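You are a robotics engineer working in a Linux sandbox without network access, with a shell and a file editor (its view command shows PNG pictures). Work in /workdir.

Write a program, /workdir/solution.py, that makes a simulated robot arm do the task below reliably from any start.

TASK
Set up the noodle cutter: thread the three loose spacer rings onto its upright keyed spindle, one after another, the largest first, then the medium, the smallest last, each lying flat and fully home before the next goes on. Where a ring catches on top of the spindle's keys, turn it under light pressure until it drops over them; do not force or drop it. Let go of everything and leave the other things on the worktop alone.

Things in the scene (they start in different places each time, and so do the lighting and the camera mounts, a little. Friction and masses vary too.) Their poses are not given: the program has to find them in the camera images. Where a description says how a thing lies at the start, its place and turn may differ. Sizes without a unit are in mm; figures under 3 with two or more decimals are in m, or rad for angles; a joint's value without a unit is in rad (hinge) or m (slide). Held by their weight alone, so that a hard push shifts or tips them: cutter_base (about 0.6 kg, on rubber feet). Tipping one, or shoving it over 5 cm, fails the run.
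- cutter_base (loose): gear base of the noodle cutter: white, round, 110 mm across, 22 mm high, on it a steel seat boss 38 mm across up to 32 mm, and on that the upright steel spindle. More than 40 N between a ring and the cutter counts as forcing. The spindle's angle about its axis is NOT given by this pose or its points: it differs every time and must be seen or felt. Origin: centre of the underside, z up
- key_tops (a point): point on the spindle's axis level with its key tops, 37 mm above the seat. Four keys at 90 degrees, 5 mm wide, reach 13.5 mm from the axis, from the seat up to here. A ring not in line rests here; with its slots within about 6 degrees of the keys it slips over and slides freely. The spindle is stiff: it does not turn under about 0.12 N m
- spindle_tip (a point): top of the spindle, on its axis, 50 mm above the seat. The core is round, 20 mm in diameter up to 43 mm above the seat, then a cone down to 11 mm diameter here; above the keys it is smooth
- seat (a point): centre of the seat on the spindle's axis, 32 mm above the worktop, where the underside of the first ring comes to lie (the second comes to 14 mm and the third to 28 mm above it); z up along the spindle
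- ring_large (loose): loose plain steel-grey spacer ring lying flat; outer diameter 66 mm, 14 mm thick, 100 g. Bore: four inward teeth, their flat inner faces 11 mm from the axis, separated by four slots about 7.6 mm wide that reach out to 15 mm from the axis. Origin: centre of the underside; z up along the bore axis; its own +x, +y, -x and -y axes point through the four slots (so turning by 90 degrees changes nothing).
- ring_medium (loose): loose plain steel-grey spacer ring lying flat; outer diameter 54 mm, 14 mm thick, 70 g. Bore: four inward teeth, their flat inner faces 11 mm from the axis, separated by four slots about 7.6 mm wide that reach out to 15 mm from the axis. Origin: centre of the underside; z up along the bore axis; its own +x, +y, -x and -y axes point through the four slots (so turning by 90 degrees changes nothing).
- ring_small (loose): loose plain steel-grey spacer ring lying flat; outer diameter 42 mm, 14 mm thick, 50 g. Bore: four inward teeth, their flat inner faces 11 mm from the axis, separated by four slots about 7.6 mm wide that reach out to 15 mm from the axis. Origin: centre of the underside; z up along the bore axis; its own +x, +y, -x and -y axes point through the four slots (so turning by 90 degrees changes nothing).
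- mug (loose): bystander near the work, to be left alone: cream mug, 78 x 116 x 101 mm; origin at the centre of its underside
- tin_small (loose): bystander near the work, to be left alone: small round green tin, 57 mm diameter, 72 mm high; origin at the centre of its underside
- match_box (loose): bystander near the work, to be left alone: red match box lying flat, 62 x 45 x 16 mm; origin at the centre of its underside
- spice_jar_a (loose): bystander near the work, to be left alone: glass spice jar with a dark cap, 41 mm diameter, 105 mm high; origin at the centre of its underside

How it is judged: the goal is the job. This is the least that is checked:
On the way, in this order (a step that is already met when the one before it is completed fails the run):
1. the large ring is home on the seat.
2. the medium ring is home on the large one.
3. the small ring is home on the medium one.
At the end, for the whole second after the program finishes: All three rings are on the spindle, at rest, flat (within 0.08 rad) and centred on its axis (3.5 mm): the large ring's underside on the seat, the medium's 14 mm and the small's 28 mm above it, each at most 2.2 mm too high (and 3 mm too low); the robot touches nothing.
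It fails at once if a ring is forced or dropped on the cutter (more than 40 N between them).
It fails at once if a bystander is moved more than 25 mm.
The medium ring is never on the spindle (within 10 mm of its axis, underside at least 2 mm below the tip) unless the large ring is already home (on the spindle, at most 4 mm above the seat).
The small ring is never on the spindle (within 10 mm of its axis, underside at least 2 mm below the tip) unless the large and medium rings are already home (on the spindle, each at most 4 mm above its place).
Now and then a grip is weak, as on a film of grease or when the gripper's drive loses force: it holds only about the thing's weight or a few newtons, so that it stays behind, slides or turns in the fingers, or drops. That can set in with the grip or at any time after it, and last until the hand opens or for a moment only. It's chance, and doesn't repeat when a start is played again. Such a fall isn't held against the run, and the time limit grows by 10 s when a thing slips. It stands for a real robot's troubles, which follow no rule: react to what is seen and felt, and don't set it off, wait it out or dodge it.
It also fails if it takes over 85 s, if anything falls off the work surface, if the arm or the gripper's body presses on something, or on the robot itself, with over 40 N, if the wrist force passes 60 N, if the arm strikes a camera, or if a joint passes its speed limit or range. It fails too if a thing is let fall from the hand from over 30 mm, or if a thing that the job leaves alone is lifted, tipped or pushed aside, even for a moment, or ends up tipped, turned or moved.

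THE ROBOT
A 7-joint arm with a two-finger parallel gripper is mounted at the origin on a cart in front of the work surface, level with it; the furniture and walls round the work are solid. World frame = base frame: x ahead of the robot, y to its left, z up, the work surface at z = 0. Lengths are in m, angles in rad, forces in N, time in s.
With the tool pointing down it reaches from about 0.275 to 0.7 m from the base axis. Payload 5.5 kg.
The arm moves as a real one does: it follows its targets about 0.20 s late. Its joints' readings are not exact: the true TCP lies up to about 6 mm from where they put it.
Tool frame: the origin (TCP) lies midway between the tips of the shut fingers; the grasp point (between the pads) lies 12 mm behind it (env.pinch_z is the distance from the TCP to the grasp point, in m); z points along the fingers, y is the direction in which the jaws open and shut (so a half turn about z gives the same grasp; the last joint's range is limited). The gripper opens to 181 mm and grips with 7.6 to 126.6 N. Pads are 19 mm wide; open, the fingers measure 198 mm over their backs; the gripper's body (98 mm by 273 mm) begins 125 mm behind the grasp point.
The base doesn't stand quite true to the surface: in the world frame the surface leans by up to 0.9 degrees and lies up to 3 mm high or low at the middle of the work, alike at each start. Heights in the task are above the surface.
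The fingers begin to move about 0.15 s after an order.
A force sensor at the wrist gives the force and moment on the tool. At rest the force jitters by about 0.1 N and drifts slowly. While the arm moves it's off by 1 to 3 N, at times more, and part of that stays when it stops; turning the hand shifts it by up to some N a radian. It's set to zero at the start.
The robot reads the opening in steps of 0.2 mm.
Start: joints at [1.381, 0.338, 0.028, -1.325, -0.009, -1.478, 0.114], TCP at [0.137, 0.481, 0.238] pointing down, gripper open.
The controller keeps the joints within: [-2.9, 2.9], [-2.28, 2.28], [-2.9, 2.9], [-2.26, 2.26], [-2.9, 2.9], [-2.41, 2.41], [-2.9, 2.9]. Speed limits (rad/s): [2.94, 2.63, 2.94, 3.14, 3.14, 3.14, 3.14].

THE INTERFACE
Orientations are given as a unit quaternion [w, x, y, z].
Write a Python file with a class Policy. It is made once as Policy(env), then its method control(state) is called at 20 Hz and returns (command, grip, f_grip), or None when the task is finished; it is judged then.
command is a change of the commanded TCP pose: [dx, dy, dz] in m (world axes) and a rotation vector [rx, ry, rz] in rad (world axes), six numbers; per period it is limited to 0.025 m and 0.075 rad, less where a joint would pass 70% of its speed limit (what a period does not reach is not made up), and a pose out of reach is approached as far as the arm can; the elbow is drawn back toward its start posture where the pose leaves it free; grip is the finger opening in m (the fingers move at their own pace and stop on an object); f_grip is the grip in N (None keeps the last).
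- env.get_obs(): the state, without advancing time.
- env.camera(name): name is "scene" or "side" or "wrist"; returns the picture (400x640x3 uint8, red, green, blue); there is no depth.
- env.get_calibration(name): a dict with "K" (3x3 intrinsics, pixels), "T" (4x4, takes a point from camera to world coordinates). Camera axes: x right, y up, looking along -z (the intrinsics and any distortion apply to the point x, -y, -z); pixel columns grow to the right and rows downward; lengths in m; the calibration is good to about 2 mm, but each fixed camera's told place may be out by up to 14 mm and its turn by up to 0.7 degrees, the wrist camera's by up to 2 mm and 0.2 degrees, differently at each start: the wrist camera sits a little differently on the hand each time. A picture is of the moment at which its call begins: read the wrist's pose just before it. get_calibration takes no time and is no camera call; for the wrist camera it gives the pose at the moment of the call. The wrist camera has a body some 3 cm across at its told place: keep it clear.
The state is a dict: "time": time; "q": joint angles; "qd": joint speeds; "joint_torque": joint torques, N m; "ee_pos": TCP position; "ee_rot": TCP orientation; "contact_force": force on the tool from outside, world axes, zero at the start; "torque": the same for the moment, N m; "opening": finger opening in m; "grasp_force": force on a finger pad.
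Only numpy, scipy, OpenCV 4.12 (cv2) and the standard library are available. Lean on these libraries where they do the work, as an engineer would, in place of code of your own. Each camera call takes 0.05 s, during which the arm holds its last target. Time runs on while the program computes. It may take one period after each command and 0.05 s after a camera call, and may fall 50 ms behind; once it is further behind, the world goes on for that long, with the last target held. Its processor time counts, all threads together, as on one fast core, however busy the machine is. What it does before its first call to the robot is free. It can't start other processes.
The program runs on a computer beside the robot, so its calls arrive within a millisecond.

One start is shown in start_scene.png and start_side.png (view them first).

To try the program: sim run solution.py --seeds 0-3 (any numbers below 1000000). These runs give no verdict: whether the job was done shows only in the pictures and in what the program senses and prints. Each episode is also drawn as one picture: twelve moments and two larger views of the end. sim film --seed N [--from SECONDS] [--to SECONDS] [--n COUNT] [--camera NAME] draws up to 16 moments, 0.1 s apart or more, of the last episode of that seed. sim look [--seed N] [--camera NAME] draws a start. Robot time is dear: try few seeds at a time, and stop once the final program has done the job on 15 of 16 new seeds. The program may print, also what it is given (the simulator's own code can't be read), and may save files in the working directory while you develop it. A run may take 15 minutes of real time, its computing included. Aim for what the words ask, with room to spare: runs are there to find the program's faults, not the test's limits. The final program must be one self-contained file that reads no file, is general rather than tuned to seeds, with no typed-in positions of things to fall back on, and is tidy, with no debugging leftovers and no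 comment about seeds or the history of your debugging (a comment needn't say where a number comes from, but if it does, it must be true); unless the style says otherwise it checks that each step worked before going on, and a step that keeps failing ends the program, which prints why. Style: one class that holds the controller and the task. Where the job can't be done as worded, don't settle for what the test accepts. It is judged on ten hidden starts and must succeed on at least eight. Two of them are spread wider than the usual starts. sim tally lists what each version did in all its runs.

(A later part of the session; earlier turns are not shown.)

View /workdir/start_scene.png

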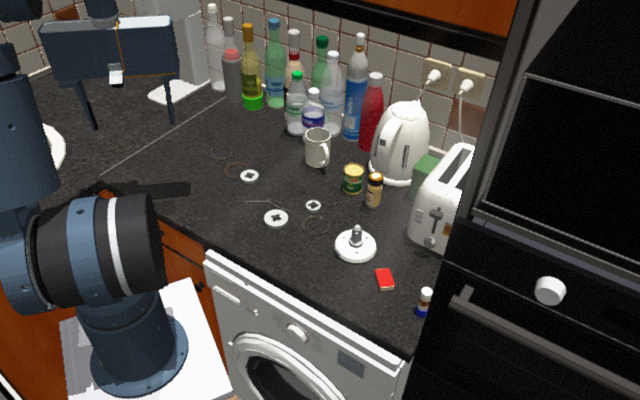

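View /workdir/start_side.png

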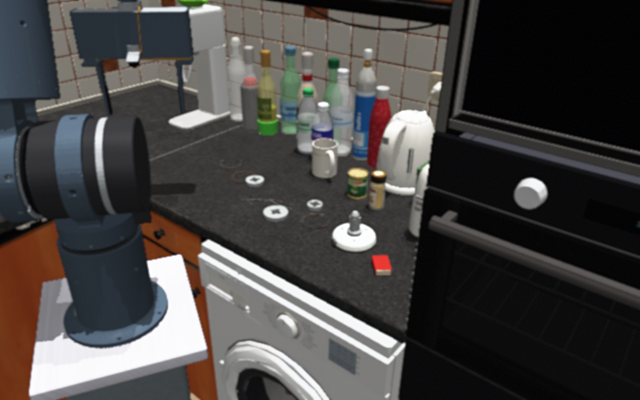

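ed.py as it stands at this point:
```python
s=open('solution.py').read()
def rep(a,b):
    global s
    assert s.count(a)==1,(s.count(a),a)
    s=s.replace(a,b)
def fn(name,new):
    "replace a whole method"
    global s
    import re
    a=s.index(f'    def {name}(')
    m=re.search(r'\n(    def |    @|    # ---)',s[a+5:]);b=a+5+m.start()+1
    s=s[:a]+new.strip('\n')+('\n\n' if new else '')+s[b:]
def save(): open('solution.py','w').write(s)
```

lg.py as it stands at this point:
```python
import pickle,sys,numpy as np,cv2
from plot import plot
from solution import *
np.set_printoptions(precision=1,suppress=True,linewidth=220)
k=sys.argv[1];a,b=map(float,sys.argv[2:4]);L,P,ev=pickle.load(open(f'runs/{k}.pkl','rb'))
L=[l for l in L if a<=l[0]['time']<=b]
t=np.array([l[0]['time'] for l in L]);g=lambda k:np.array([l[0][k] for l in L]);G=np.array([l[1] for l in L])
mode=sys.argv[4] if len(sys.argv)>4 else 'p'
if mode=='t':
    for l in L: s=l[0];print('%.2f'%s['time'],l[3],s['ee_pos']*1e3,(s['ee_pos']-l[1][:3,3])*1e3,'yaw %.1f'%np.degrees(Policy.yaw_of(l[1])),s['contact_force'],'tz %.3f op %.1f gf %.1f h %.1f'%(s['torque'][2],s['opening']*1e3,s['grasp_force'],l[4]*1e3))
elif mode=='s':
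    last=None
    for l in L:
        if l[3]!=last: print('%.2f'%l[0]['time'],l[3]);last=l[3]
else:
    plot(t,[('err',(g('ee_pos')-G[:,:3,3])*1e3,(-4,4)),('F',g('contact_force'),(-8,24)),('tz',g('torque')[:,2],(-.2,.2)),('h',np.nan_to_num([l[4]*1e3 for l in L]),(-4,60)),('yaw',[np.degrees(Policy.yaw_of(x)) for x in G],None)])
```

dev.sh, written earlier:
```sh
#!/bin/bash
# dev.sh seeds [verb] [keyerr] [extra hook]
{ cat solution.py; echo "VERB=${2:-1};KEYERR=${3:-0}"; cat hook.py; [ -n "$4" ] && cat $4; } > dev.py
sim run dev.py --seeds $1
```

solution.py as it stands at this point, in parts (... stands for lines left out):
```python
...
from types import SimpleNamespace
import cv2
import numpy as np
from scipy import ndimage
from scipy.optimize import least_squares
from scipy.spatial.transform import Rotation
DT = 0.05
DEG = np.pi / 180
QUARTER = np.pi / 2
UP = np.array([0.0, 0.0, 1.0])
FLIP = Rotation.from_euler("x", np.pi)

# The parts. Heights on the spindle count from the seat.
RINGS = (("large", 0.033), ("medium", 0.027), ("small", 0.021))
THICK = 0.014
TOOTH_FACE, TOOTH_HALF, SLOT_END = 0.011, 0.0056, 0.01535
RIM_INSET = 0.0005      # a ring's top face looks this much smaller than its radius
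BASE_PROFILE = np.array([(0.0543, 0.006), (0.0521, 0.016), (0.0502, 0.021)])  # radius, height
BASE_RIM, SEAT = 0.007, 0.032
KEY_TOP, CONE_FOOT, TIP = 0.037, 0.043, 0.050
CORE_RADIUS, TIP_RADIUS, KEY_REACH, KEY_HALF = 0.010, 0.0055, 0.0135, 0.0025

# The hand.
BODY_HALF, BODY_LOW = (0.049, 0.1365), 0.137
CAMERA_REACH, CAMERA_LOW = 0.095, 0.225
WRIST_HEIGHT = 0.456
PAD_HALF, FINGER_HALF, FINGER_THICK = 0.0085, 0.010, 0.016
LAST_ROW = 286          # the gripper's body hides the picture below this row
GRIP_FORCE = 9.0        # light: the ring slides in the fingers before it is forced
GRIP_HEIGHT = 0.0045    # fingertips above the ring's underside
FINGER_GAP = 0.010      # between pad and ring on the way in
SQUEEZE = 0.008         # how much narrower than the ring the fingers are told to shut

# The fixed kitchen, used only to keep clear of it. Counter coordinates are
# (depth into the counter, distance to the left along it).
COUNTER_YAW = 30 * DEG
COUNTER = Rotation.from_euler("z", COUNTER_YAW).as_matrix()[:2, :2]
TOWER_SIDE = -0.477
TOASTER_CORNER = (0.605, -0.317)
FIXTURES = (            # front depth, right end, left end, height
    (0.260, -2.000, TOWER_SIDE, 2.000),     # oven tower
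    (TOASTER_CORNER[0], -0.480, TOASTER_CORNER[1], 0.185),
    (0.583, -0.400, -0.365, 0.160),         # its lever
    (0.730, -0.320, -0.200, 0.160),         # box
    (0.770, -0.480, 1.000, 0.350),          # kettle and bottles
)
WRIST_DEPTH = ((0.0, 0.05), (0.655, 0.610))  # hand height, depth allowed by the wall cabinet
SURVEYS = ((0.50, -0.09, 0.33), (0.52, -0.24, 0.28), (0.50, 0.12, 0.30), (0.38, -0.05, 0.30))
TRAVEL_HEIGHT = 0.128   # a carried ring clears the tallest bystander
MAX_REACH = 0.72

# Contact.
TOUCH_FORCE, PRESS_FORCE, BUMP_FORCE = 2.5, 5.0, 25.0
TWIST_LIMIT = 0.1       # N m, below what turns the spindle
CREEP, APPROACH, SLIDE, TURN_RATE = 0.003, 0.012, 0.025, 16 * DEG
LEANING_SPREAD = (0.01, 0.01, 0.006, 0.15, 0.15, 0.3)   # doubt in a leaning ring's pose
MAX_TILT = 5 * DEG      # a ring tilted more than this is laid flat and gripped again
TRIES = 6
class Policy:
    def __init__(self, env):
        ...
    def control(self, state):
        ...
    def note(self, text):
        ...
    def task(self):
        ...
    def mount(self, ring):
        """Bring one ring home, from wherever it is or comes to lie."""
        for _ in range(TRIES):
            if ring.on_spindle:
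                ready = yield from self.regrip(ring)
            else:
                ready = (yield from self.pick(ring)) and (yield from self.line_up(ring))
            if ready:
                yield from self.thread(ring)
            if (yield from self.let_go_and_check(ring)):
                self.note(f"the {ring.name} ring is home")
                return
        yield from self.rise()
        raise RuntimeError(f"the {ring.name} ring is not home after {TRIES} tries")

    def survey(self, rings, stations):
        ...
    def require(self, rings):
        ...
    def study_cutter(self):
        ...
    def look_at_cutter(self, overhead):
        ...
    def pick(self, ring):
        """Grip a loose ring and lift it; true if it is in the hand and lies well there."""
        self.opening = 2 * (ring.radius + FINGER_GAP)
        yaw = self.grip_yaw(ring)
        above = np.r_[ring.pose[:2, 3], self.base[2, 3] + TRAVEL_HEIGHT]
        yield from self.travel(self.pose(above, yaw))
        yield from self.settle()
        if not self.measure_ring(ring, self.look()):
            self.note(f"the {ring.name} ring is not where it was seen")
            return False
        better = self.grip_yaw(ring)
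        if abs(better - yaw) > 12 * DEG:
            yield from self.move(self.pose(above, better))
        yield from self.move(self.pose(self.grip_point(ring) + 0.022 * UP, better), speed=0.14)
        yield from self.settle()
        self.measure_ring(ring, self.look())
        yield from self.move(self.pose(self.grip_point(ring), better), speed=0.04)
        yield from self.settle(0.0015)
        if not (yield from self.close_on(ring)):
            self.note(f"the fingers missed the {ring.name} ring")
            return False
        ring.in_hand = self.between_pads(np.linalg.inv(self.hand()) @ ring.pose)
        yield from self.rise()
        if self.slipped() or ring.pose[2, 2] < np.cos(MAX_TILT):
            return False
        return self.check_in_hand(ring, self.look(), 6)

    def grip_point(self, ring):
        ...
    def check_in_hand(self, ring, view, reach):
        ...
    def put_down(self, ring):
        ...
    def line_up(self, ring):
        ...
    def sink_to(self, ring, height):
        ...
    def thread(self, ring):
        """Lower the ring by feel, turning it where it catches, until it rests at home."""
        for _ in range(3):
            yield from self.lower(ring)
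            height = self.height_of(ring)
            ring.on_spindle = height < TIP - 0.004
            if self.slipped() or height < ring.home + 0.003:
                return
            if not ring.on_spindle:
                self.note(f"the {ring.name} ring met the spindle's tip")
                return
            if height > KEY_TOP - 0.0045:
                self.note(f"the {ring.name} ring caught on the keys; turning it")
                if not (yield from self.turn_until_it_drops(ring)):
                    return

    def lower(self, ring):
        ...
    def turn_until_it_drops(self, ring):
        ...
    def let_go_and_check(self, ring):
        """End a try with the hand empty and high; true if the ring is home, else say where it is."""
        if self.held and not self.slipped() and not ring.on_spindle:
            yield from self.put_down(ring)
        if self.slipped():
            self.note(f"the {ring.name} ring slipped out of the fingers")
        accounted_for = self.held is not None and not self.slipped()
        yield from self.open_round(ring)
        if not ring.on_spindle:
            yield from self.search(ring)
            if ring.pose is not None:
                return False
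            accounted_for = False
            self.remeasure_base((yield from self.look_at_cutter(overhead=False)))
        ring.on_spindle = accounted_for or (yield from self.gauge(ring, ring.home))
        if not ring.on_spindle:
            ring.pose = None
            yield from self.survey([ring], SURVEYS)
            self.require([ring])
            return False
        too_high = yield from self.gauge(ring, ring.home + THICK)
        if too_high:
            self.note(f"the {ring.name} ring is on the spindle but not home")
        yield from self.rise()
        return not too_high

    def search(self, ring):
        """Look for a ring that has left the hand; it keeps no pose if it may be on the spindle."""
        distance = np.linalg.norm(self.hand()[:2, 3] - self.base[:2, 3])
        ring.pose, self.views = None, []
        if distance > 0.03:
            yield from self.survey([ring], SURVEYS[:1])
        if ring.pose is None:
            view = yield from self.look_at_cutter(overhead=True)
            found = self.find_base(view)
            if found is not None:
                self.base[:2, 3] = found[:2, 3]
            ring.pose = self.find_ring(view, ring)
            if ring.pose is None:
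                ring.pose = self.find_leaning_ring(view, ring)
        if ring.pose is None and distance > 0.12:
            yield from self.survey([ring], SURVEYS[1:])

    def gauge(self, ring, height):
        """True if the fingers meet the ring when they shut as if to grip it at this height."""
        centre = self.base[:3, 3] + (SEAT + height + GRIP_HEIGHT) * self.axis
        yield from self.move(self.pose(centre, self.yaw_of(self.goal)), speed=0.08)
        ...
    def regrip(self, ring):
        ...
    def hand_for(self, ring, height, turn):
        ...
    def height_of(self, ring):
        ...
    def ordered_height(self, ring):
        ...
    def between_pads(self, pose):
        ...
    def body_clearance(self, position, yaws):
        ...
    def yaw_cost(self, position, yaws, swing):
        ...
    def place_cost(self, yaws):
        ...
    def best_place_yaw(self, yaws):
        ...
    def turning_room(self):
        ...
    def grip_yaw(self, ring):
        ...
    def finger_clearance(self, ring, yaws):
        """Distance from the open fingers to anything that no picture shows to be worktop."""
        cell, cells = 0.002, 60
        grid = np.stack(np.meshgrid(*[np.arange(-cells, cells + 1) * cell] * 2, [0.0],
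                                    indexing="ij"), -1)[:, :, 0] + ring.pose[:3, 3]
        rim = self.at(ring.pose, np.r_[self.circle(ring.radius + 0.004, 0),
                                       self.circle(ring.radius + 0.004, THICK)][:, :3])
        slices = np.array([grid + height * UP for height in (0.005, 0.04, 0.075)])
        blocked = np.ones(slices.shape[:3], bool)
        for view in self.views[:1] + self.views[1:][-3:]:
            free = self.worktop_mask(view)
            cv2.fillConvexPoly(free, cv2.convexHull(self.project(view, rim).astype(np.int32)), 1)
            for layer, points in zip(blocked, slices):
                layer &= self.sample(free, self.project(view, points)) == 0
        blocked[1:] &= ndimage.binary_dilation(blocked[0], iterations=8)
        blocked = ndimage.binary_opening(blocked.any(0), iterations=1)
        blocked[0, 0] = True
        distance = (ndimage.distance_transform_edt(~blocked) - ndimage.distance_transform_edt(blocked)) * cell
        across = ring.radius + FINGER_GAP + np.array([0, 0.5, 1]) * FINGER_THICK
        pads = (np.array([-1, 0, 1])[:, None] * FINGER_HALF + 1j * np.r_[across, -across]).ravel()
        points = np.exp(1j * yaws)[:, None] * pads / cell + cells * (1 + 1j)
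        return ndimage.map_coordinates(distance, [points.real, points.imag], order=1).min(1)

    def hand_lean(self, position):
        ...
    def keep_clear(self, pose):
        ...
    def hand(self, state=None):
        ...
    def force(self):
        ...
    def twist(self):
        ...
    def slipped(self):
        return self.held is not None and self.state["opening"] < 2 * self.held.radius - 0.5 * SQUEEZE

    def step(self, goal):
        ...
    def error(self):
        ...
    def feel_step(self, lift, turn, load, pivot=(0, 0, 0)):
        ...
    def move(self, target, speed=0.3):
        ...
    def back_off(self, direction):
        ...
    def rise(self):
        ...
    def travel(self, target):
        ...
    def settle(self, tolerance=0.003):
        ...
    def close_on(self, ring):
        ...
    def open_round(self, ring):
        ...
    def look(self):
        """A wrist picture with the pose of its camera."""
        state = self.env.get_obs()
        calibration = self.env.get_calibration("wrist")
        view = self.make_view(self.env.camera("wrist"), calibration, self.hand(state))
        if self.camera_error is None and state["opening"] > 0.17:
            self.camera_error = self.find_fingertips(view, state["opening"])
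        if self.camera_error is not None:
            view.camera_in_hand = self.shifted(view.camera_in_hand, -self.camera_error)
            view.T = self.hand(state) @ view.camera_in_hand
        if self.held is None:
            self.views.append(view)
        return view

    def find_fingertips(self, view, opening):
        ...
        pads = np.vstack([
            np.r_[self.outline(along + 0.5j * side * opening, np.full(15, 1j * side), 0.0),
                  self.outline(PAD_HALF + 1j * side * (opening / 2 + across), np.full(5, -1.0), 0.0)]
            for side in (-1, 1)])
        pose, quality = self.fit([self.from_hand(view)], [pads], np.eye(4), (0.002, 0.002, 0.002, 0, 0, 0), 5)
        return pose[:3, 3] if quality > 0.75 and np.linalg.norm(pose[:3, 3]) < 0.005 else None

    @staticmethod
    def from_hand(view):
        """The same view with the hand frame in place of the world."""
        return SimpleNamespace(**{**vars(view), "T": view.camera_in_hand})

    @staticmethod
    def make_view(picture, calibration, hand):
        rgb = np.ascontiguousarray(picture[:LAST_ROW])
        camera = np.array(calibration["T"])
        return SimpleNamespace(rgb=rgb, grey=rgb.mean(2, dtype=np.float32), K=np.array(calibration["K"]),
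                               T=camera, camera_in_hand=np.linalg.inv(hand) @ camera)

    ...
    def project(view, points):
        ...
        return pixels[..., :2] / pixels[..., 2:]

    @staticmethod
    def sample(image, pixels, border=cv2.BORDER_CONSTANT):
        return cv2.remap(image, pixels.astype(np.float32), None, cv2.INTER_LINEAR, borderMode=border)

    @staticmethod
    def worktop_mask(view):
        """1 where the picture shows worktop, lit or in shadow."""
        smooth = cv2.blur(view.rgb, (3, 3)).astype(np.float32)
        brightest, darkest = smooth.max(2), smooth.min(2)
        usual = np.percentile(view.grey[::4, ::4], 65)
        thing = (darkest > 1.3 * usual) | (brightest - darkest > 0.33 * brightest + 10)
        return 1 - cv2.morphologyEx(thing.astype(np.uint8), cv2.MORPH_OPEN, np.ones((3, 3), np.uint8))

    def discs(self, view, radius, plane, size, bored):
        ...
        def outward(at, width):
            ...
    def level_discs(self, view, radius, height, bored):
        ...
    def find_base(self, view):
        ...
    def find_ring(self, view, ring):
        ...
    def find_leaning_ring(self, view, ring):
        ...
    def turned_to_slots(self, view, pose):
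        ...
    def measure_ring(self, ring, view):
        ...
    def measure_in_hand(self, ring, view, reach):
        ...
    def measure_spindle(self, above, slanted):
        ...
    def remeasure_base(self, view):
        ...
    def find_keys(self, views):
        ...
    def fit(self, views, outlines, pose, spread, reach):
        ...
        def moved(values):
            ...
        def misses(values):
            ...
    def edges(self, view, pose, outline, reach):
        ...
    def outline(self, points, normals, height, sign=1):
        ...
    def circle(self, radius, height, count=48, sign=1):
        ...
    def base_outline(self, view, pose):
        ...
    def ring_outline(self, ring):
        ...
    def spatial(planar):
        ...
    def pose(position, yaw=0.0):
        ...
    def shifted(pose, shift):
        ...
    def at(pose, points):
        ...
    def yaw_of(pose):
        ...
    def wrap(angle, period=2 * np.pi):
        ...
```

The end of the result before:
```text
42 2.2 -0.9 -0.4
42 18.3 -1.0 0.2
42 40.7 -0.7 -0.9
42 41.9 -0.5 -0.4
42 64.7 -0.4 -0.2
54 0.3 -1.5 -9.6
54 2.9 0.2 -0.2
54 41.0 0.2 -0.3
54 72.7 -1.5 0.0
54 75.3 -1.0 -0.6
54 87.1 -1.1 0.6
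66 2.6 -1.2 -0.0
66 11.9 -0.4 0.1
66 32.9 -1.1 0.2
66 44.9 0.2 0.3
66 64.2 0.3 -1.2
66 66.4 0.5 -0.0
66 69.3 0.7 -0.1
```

```bash
cd /workdir; python3 - <<'E'
import ed
from ed import rep,fn
rep("""        yield from self.rise()
        if self.slipped() or ring.pose""","""        # The joints reverse here; starting slowly keeps the hand from jerking aside.
        for _ in range(10):
            yield self.step(self.shifted(self.goal, APPROACH * DT * UP))
        yield from self.rise()
        if self.slipped() or ring.pose""")
rep("SQUEEZE = 0.008 ","SQUEEZE = 0.009 ")
rep("2 * self.held.radius - 0.5 * SQUEEZE","2 * self.held.radius - 0.004")
fn('search','''
    def search(self, ring):
        """Look for a ring that has left the hand; it gets no pose if it may be on the spindle."""
        over_spindle = np.linalg.norm(self.hand()[:2, 3] - self.base[:2, 3]) < 0.005
        ring.pose, self.views = None, []
        if not over_spindle:
            yield from self.survey([ring], SURVEYS[:1])
        if ring.pose is None:
            view = yield from self.look_at_cutter(overhead=True)
            found = self.find_base(view)
            if found is not None:
                self.base[:2, 3] = found[:2, 3]
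            ring.pose = self.find_ring(view, ring)
            if ring.pose is None:
                ring.pose = self.find_leaning_ring(view, ring)
''')
ed.save()
E
(echo "DROPS=dict(large=(.085,1),medium=(.06,1),small=(.06,1))"; cat drop.py) > x.py; ./dev.sh 30 1 0 x.py
cat > pics.py <<'E'
import pickle,cv2,numpy as np,sys
L,P,ev=pickle.load(open(f'runs/{sys.argv[1]}.pkl','rb'));a,b=map(float,sys.argv[2:4])
I=[cv2.putText(p[3][...,::-1].copy(),'%.1f'%p[1]['time'],(5,20),0,.6,(0,255,255)) for p in P if a<p[1]['time']<b][:15]
while len(I)%3:I.append(I[0]*0)
cv2.imwrite('m.png',np.vstack([np.hstack(I[i:i+3]) for i in range(0,len(I),3)]))
E
```

```text
seed 30: ran (72.29 s, 0.29 s of it while the program computed)
  peaks (forces smoothed over 0.04 s; joint_speed as a share of its limit): {'wrist_N': 15.98, 'joint_speed': 0.49}
  printed:
       1.8 cam [ 0.14  0.3  -0.16] 1.0
       4.7 spindle [519.17 -62.98  -1.06   0.  ] [517.58 -63.6   -2.     0.  ] [-0.24  0.35] 1.0
       4.7 keys 29.0 margin 0.42
       4.7 gripyaw 30 finger 40.1 body 49.9 d 0.625
       6.2 ring large [596.69 217.07  -5.7  -15.62] 1.0 tilt 0
       6.2 gripyaw 30 finger 42.0 body 49.7 d 0.625
       7.3 ring large [596.47 216.72  -6.2  -15.93] 0.98 tilt 0
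       9.6 inhand [ -0.21  -0.    -4.73 -45.93] [ -0.25   0.12  -4.61 -45.78] 1.0 tilt 1.0 True
       INJECT 10.875
     11.4 s  the large ring slipped out of the fingers
       12.8 gripyaw 33 finger -16.3 body 19.9 d 0.512
       14.1 ring large [553.65  65.52  -4.82 -25.83] 0.99 tilt 0
       14.1 gripyaw 111 finger 42.3 body 27.2 d 0.512
       16.6 ring large [553.39  65.04  -5.39 -25.85] 1.0 tilt 0
       19.0 inhand [  -0.65   -0.     -3.76 -136.88] [  -1.12    0.17   -4.15 -136.49] 1.0 tilt 0.7 True
       21.0 inhand [  -1.12    0.17   -4.15 -136.49] [  -1.15    0.08   -4.14 -136.62] 0.83 tilt 0.8 True
       21.0 base [517.46 -64.08  -2.     0.  ] 1.0 yaw 75
       28.2 lowered large h-home -2.7 side max 1.3 gave [ 0.   -0.01]
     30.4 s  the large ring is home
       30.4 gripyaw 72 finger -11.3 body 202.2 d 0.440
       32.1 ring medium [342.59 285.13  -7.81 -14.22] 1.0 tilt 0
       32.1 gripyaw 36 finger 61.0 body 236.3 d 0.439
       33.9 ring medium [343.2  285.14  -7.19 -14.17] 0.83 tilt 0
       36.2 inhand [ -0.19  -0.    -5.07 -50.17] [ -0.75   0.08  -6.15 -50.45] 0.98 tilt 1.0 True
       INJECT 37.975
     38.5 s  the medium ring slipped out of the fingers
       41.3 base [517.85 -64.51  -2.     0.  ] 1.0 yaw 30
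     45.1 s  the medium ring is home
       45.1 gripyaw 111 finger -71.6 body 88.4 d 0.539
       47.0 ring small [442.61 310.34  -7.8   19.19] 1.0 tilt 0
       47.0 gripyaw 69 finger 51.0 body 107.5 d 0.538
       48.9 ring small [443.25 310.33  -7.79  19.34] 0.95 tilt 0
       51.3 inhand [  0.17  -0.    -4.86 -49.66] [ -0.2    0.12  -5.15 -50.15] 1.0 tilt 0.3 True
       INJECT 52.9667
     53.5 s  the small ring slipped out of the fingers
       54.9 gripyaw 36 finger 7.5 body 64.7 d 0.483
       56.2 ring small [499.09 100.32  -6.56   8.44] 0.85 tilt 0
       56.2 gripyaw 48 finger 23.1 body 52.1 d 0.482
       57.3 ring small [499.19 100.27  -5.52   9.47] 0.62 tilt 0
       59.6 inhand [  0.22   0.    -5.25 -38.42] [ -0.12   0.11  -5.67 -54.11] 0.98 tilt 0.8 True
       61.8 inhand [ -0.12   0.11  -5.67 -54.11] [ -0.29   0.16  -5.95 -53.73] 0.85 tilt 1.0 True
       61.8 base [517.5  -64.21  -2.     0.  ] 0.98 yaw 83
       68.6 lowered small h-home -5.2 side max 0.7 gave [ 0. -0.]
     70.7 s  the small ring is home
    All three rings are home.
    log 6
seed 30 drawn, picture: /workdir/pics/film_11_30.png
1 run
```

```bash
cd /workdir; python3 pics.py 6 12 62; python3 lg.py 6 57.8 59.6 t | cut -c1-150
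```

View /workdir/m.png

View /workdir/pics/film_11_30.png

```text
57.84 mount/pick/move [499.7 100.9  10.3] [ 0.5  0.6 10.9] yaw 48.0 [-1.   0.4  0. ] tz -0.030 op 61.9 gf 0.0 h nan
57.89 mount/pick/move [499.5 100.8   7.4] [0.3 0.5 8.4] yaw 48.0 [0.1 1.3 0. ] tz -0.024 op 61.9 gf 0.0 h nan
57.94 mount/pick/settle [499.3 100.7   4.8] [0.1 0.4 5.8] yaw 48.0 [ 0.1  0.9 -0.9] tz -0.034 op 61.9 gf 0.0 h nan
57.99 mount/pick/settle [499.1 100.6   2.6] [-0.1  0.3  3.7] yaw 48.0 [ 0.8 -0.  -0.5] tz -0.016 op 61.9 gf 0.0 h nan
58.04 mount/pick/settle [499.  100.5   1.1] [-0.1  0.2  2.1] yaw 48.0 [ 0.4  0.2 -0.9] tz -0.023 op 61.9 gf 0.0 h nan
58.09 mount/pick/settle [499.1 100.6   0.1] [-0.1  0.3  1.1] yaw 48.0 [ 0.8 -0.6 -0. ] tz -0.035 op 61.9 gf 0.0 h nan
58.14 mount/pick/settle [499.1 101.   -0.4] [-0.1  0.7  0.6] yaw 48.0 [ 0.6  0.5 -0.3] tz -0.035 op 61.9 gf 0.0 h nan
58.19 mount/pick/close_on [499.3 100.9  -0.5] [0.1 0.6 0.5] yaw 48.0 [ 0.5  0.3 -0.1] tz -0.026 op 61.9 gf 0.0 h nan
58.24 mount/pick/close_on [499.5 100.5  -0.4] [0.3 0.2 0.6] yaw 48.0 [ 0.3  0.1 -0.2] tz -0.024 op 61.9 gf 0.0 h nan
58.29 mount/pick/close_on [499.7 100.   -0.4] [ 0.5 -0.2  0.7] yaw 48.0 [ 0.5  0.3 -0.2] tz -0.022 op 61.9 gf 0.0 h nan
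58.34 mount/pick/close_on [499.7  99.7  -0.3] [ 0.6 -0.5  0.7] yaw 48.0 [ 0.5  0.4 -0.5] tz -0.003 op 61.9 gf 0.0 h nan
58.39 mount/pick/close_on [499.8  99.6  -0.3] [ 0.6 -0.7  0.7] yaw 48.0 [ 0.8  0.3 -0.6] tz -0.030 op 57.2 gf 0.0 h nan
58.44 mount/pick/close_on [499.8  99.5  -0.3] [ 0.6 -0.8  0.7] yaw 48.0 [ 0.7  0.5 -0.5] tz -0.039 op 48.5 gf 0.0 h nan
58.49 mount/pick/close_on [499.8  99.4  -0.3] [ 0.6 -0.8  0.7] yaw 48.0 [ 0.7  0.3 -0.7] tz -0.035 op 42.2 gf 9.0 h nan
58.54 mount/pick [499.7  99.5  -0.3] [ 0.5 -0.8  0.1] yaw 48.0 [ 0.5  0.3 -0.8] tz -0.028 op 42.2 gf 9.0 h -35.5
58.59 mount/pick [499.6  99.7  -0.3] [ 0.4 -0.6 -0.5] yaw 48.0 [0.7 0.1 1.1] tz -0.032 op 42.2 gf 9.0 h -35.6
58.64 mount/pick [499.5  99.7  -0.4] [ 0.3 -0.5 -1.2] yaw 48.0 [-0.1  0.2 -0.4] tz -0.008 op 42.0 gf 8.3 h -35.7
58.69 mount/pick [499.4  99.8  -0.5] [ 0.2 -0.4 -1.8] yaw 48.0 [ 0.6  0.2 -0.1] tz -0.025 op 41.0 gf 7.3 h -35.7
58.74 mount/pick [499.3 100.   -0.4] [ 0.2 -0.3 -2.4] yaw 48.0 [ 0.6  0.  -0.6] tz -0.020 op 41.0 gf 7.5 h -35.7
58.79 mount/pick [499.2 100.3  -0.5] [ 0.  0. -3.] yaw 48.0 [0.8 0.6 0.2] tz -0.035 op 41.0 gf 7.6 h -35.7
58.84 mount/pick [499.2 100.4  -0.4] [-0.   0.1 -3.6] yaw 48.0 [ 0.7  0.2 -0.5] tz -0.019 op 41.0 gf 7.6 h -35.7
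58.89 mount/pick [499.1 100.4  -0.4] [-0.1  0.1 -4.2] yaw 48.0 [ 1.1  0.7 -0.5] tz -0.039 op 41.0 gf 7.6 h -35.7
58.94 mount/pick [498.1 100.1  -0.4] [-1.1 -0.1 -4.8] yaw 48.0 [ 1.   0.7 -0.3] tz -0.040 op 41.0 gf 7.6 h -35.7
58.99 mount/pick [497.1  99.8  -0.4] [-2.1 -0.5 -5.4] yaw 48.0 [ 0.6  0.6 -0.3] tz -0.032 op 41.0 gf 7.6 h -35.7
59.04 mount/pick/rise/move [496.2  99.5  -0.4] [-3.  -0.7 -7.4] yaw 48.0 [ 0.7  0.5 -0.4] tz -0.018 op 41.0 gf 7.6 h -35.6
59.09 mount/pick/rise/move [495.4  99.3  -0.1] [ -3.8  -1.  -13.2] yaw 48.0 [ 0.6  0.6 -0.6] tz -0.026 op 41.0 gf 7.6 h -35.3
59.14 mount/pick/rise/move [494.9  99.2   0.6] [ -4.3  -1.1 -22.1] yaw 48.0 [ 0.1  0.  -1.4] tz -0.039 op 41.0 gf 7.6 h -34.7
59.19 mount/pick/rise/move [494.9  99.2   2.2] [ -4.3  -1.1 -33. ] yaw 48.0 [ 0.2  0.3 -1. ] tz -0.013 op 41.0 gf 7.6 h -33.0
59.24 mount/pick/rise/move [495.2  99.3   5.4] [ -4.   -0.9 -44.5] yaw 48.0 [-0.2  0.6 -2. ] tz -0.023 op 41.0 gf 7.6 h -29.9
59.29 mount/pick/rise/move [495.4  99.6  10.6] [ -3.8  -0.7 -54.9] yaw 48.0 [ 0.4  0.4 -2.6] tz -0.022 op 41.0 gf 7.6 h -24.6
59.34 mount/pick/rise/move [495.7  99.9  18.3] [ -3.5  -0.4 -62.8] yaw 48.0 [ 0.4  0.5 -2.8] tz -0.010 op 41.0 gf 7.6 h -16.9
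59.39 mount/pick/rise/move [495.8 100.2  28.3] [ -3.4  -0.  -67.4] yaw 48.0 [-0.2  0.4 -1.7] tz -0.030 op 41.0 gf 7.6 h -6.9
59.44 mount/pick/rise/move [496.1 100.7  40.4] [ -3.1   0.4 -67.8] yaw 48.0 [ 1.4 -1.1 -3.4] tz -0.029 op 41.0 gf 7.6 h 5.2
59.49 mount/pick/rise/move [496.5 101.2  54.1] [ -2.7   1.  -63.8] yaw 48.0 [ 0.5  0.5 -1.4] tz -0.007 op 41.0 gf 7.6 h 18.8
59.54 mount/pick/rise/move [497.1 101.8  68.5] [ -2.1   1.5 -55.4] yaw 48.0 [ 0.7  1.  -0. ] tz -0.016 op 41.0 gf 7.6 h 33.3
59.59 mount/pick/rise/move [497.8 102.4  82.7] [ -1.4   2.1 -43.3] yaw 48.0 [-0.1  0.6 -1.2] tz -0.027 op 41.0 gf 7.6 h 47.5
```

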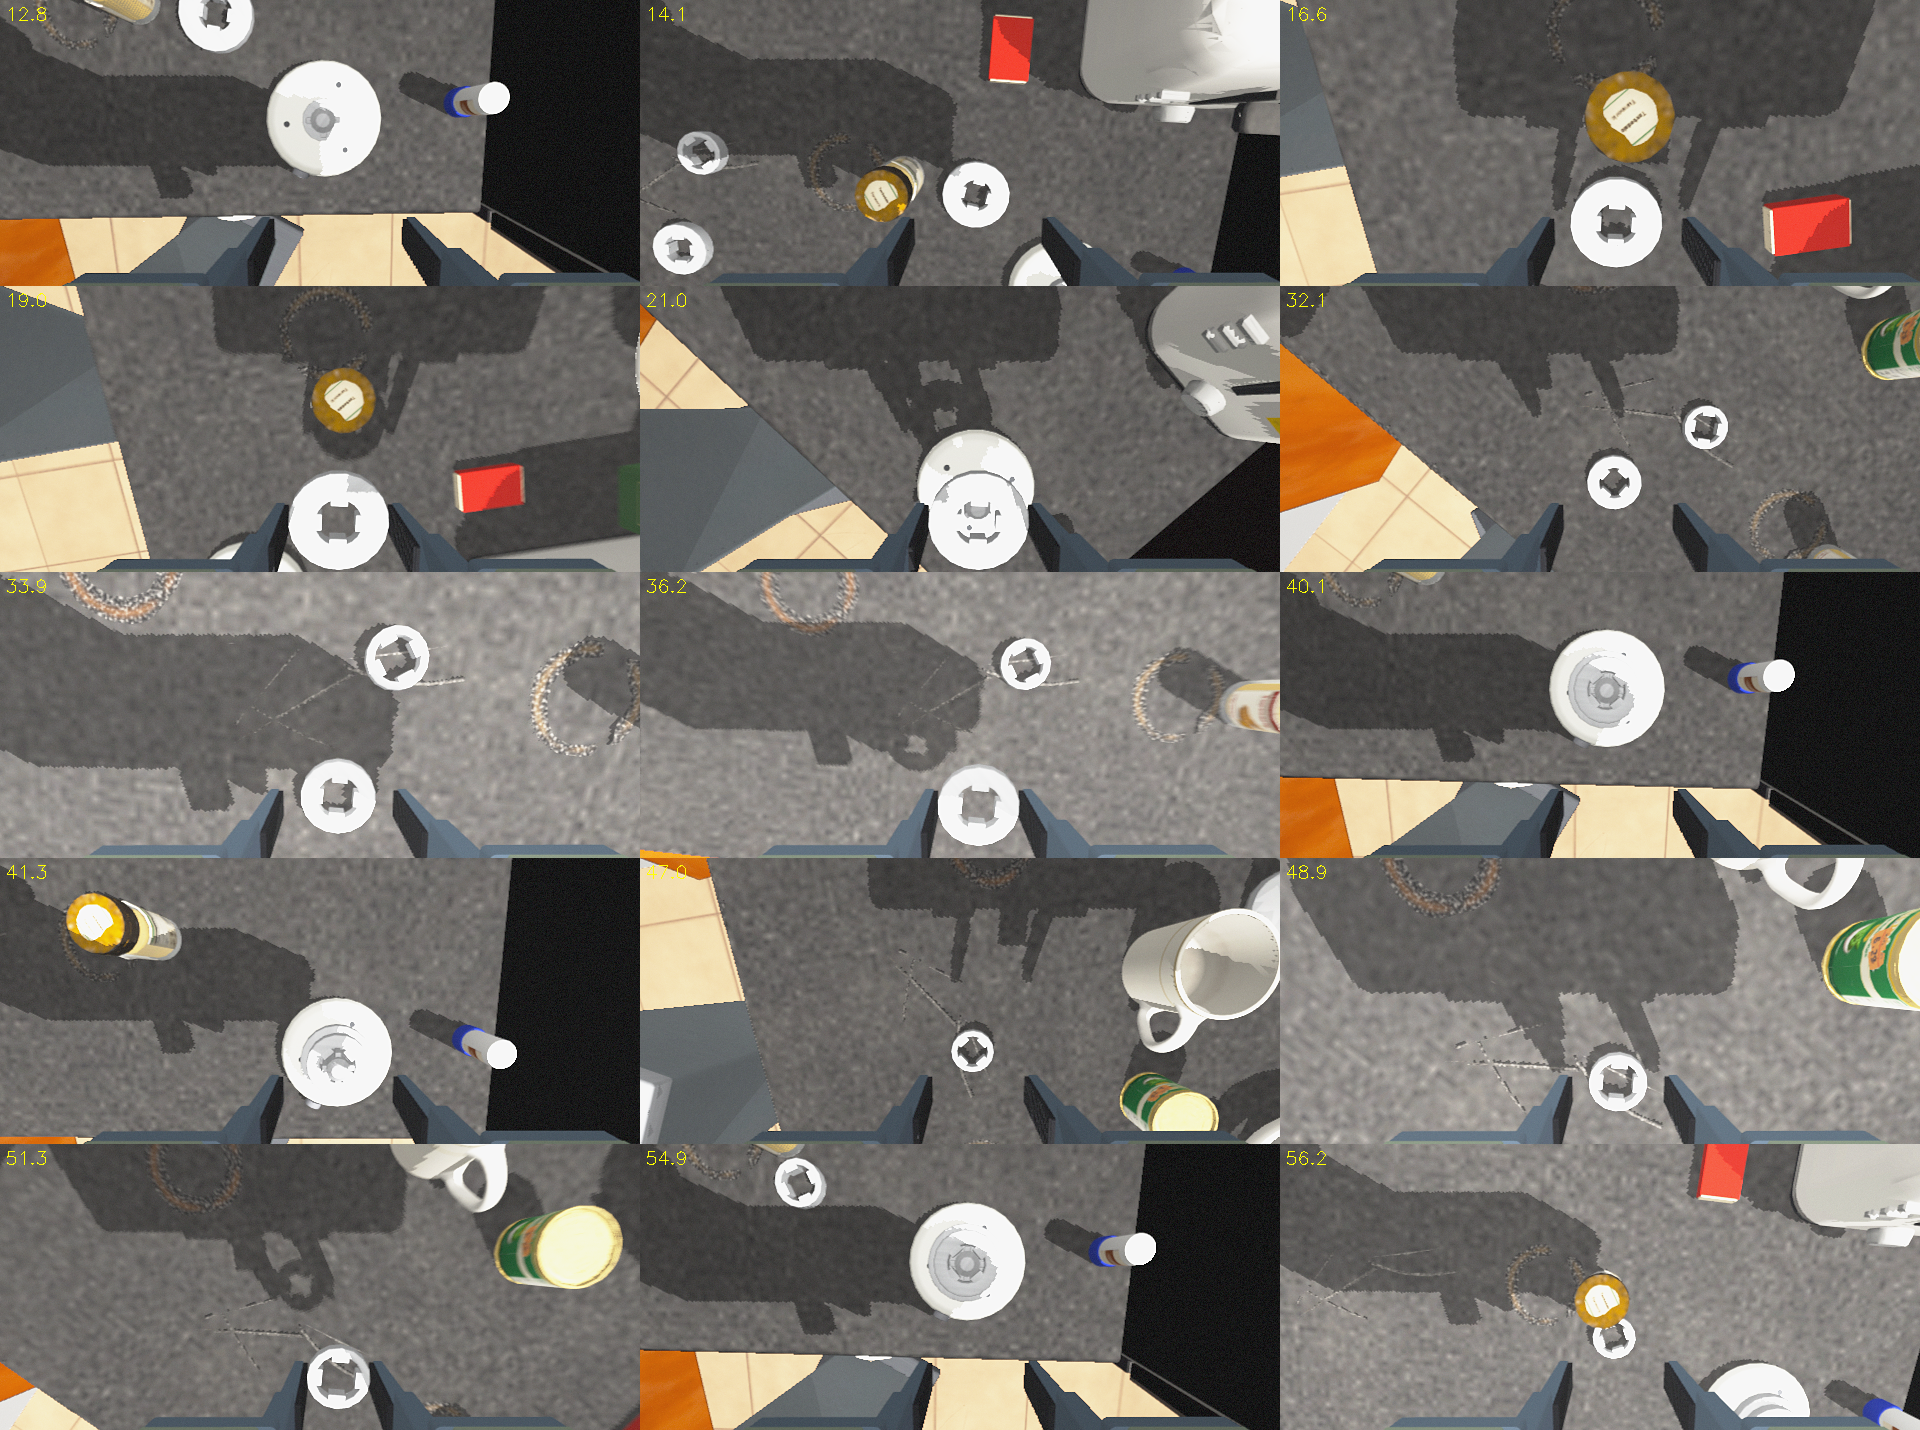

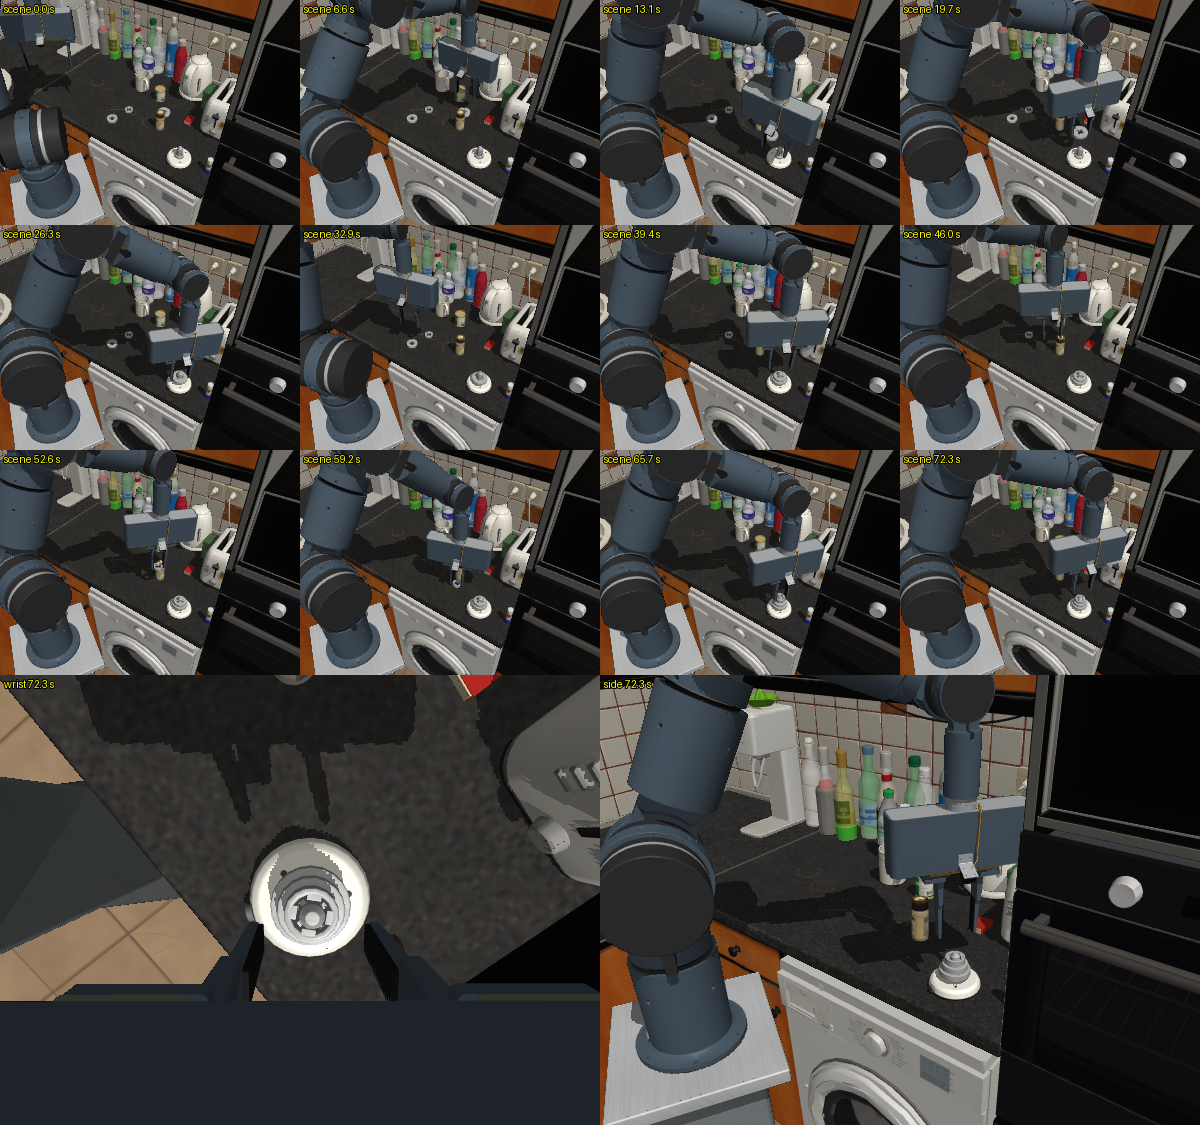

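```bash
cd /workdir; python3 - <<'E'
import ed
from ed import rep,fn
rep("[(0.0543, 0.006), (0.0521, 0.016), (0.0502, 0.021)]","[(0.0544, 0.0063), (0.0522, 0.0163), (0.0503, 0.0213)]")
rep("height > KEY_TOP - 0.0045","height > KEY_TOP - 0.0055")
rep("ring.pose, self.views = None, []","ring.pose = None")
rep("""        blocked = np.ones(slices.shape[:3], bool)
        for view in self.views[:1] + self.views[1:][-3:]:
            free = self.worktop_mask(view)
            cv2.fillConvexPoly(free, cv2.convexHull(self.project(view, rim).astype(np.int32)), 1)
            for layer, points in zip(blocked, slices):
                layer &= self.sample(free, self.project(view, points)) == 0
""","""        seen = np.full(slices.shape[:3], UNSEEN, np.uint8)
        for view in self.views[:1] + self.views[1:][-3:]:
            labels = self.label(view)
            cv2.fillConvexPoly(labels, cv2.convexHull(self.project(view, rim).astype(np.int32)), WORKTOP)
            seen = np.maximum(seen, [
                cv2.remap(labels, self.project(view, points).astype(np.float32), None, cv2.INTER_NEAREST)
                for points in slices])
        blocked = seen == THING
""")
rep("to anything that no picture shows to be worktop.","to the nearest thing that no picture sees past.")
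rep("    @staticmethod\n    def worktop_mask","    def worktop_mask")
fn('worktop_mask','''
    def label(self, view):
        """For each pixel: worktop (lit or in shadow), a thing on it, or hidden by the hand."""
        red, green, blue = cv2.split(cv2.blur(view.rgb, (3, 3)).astype(np.float32))
        brightest, darkest = np.maximum(np.maximum(red, green), blue), np.minimum(np.minimum(red, green), blue)
        usual = np.percentile(view.grey[::4, ::4], 65)
        thing = (darkest > 1.3 * usual) | (brightest - darkest > 0.33 * brightest + 10)
        thing = cv2.morphologyEx(thing.astype(np.uint8), cv2.MORPH_OPEN, np.ones((3, 3), np.uint8))
        labels = np.where(thing, THING, WORKTOP).astype(np.uint8)
        for side in (-1, 1):
            finger = np.array([(x * (FINGER_HALF + 0.1 * z), side * (view.opening / 2 + y * (0.011 + 0.15 * z)), z)
                               for x in (-1, 1) for y in (-0.1, 1) for z in (0, 0.12)])
            cv2.fillConvexPoly(labels, cv2.convexHull(self.project(self.from_hand(view), finger).astype(np.int32)),
                               UNSEEN)
        labels[-18:] = UNSEEN
        return labels
''')
rep("# Contact.","UNSEEN, THING, WORKTOP = 0, 1, 2    # what a picture shows of a place; the higher overrules\n\n# Contact.")
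rep("""        if self.camera_error is None and state["opening"] > 0.17:
            self.camera_error = self.find_fingertips(view, state["opening"])""","""        view.opening = state["opening"]
        if self.camera_error is None and view.opening > 0.17:
            self.camera_error = self.find_fingertips(view, view.opening)""")
ed.save()
E
cat > lean.py <<'E'
_P2=Policy
class Policy(_P2):
    todo=None
    def line_up(s,r):
        if s.todo is None: s.todo=dict(LEAN)
        if r.name in s.todo:
            d,h,az=s.todo.pop(r.name);az*=DEG
            p=s.base[:3,3]+[d*np.cos(az),d*np.sin(az),0];yaw=s.wrap(az-COUNTER_YAW,np.pi)+COUNTER_YAW
            yield from s.travel(s.pose(p+TRAVEL_HEIGHT*UP,yaw));yield from s.move(s.pose(p+(h+.0075)*UP,yaw),.1);yield from s.settle(.002)
            print('   LEAVE',r.name);yield from s.open_round(r);yield from s.rise();return False
        return (yield from super().line_up(r))
    def find_leaning_ring(s,v,r):
        t=time.process_time();p=super().find_leaning_ring(v,r);s.dbg('leaning',_sh(p),None if p is None else np.degrees(np.arccos(p[2,2])),time.process_time()-t);return p
E
(echo "LEAN=dict(large=(.058,.022,210),small=(.058,.022,180))"; cat lean.py) > x.py; ./dev.sh 13 1 0 x.py; python3 pics.py 7 12 90
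```

View /workdir/m.png

```text
seed 13: stopped at 31.54 s: the arm or the gripper's body pressed on something with over 40 N (arm wrist1 on upper_back_c7) (31.54 s, 0.14 s of it while the program computed)
  peaks (forces smoothed over 0.04 s; joint_speed as a share of its limit): {'wrist_N': 11.04, 'joint_speed': 0.46}
  printed:
       1.8 cam [ 1.05 -1.07  1.24] 1.0
       4.4 spindle [480.57  33.79  -3.1    0.  ] [479.29  34.88  -3.67   0.  ] [-0.37  0.51] 0.78
       4.4 keys 38.0 margin 0.36
       4.4 gripyaw 30 finger 46.6 body 115.7 d 0.518
       5.5 ring large [484.46 197.71  -4.74  30.34] 0.97 tilt 0
       5.5 gripyaw 30 finger 46.9 body 115.8 d 0.518
       6.5 ring large [484.2  197.78  -5.25  31.27] 0.82 tilt 0
       8.9 inhand [-0.28 -0.   -4.93  1.26] [-0.58  0.13 -5.58  0.47] 0.9 tilt 0.7 True
       LEAVE large
       13.3 gripyaw 30 finger 31.7 body 134.1 d 0.340
       14.8 ring large [397.49  -6.    -2.94  40.9 ] 0.94 tilt 0
       14.8 gripyaw 54 finger 15.3 body 128.4 d 0.341
       16.5 ring large [396.98  -6.06  -5.45  40.87] 0.84 tilt 0
       18.9 inhand [  0.08  -0.    -4.87 -13.13] [ -0.36   0.16  -4.22 -13.42] 0.74 tilt 3.1 True
       20.7 inhand [ -0.36   0.16  -4.22 -13.42] [ -0.39   0.19  -4.21 -13.26] 0.8 tilt 0.3 True
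       20.7 base [479.35  34.71  -3.67   0.  ] 1.0 yaw 51
       27.3 lowered large h-home -0.8 side max 1.5 gave [ 0.01 -0.01]
     29.5 s  the large ring is home
       29.5 gripyaw -18 finger 2.4 body 4.2 d 0.607
       31.1 ring medium [646.48  94.53  -3.75 -43.56] 0.87 tilt 0
       31.1 gripyaw -18 finger 4.0 body 4.4 d 0.607
seed 13 drawn, picture: /workdir/pics/film_12_13.png
1 run
Traceback (most recent call last):
  File "/workdir/pics.py", line 2, in <module>
    L,P,ev=pickle.load(open(f'runs/{sys.argv[1]}.pkl','rb'));a,b=map(float,sys.argv[2:4])
                       ~~~~^^^^^^^^^^^^^^^^^^^^^^^^^^^^^^^^
FileNotFoundError: [Errno 2] No such file or directory: 'runs/7.pkl'
```

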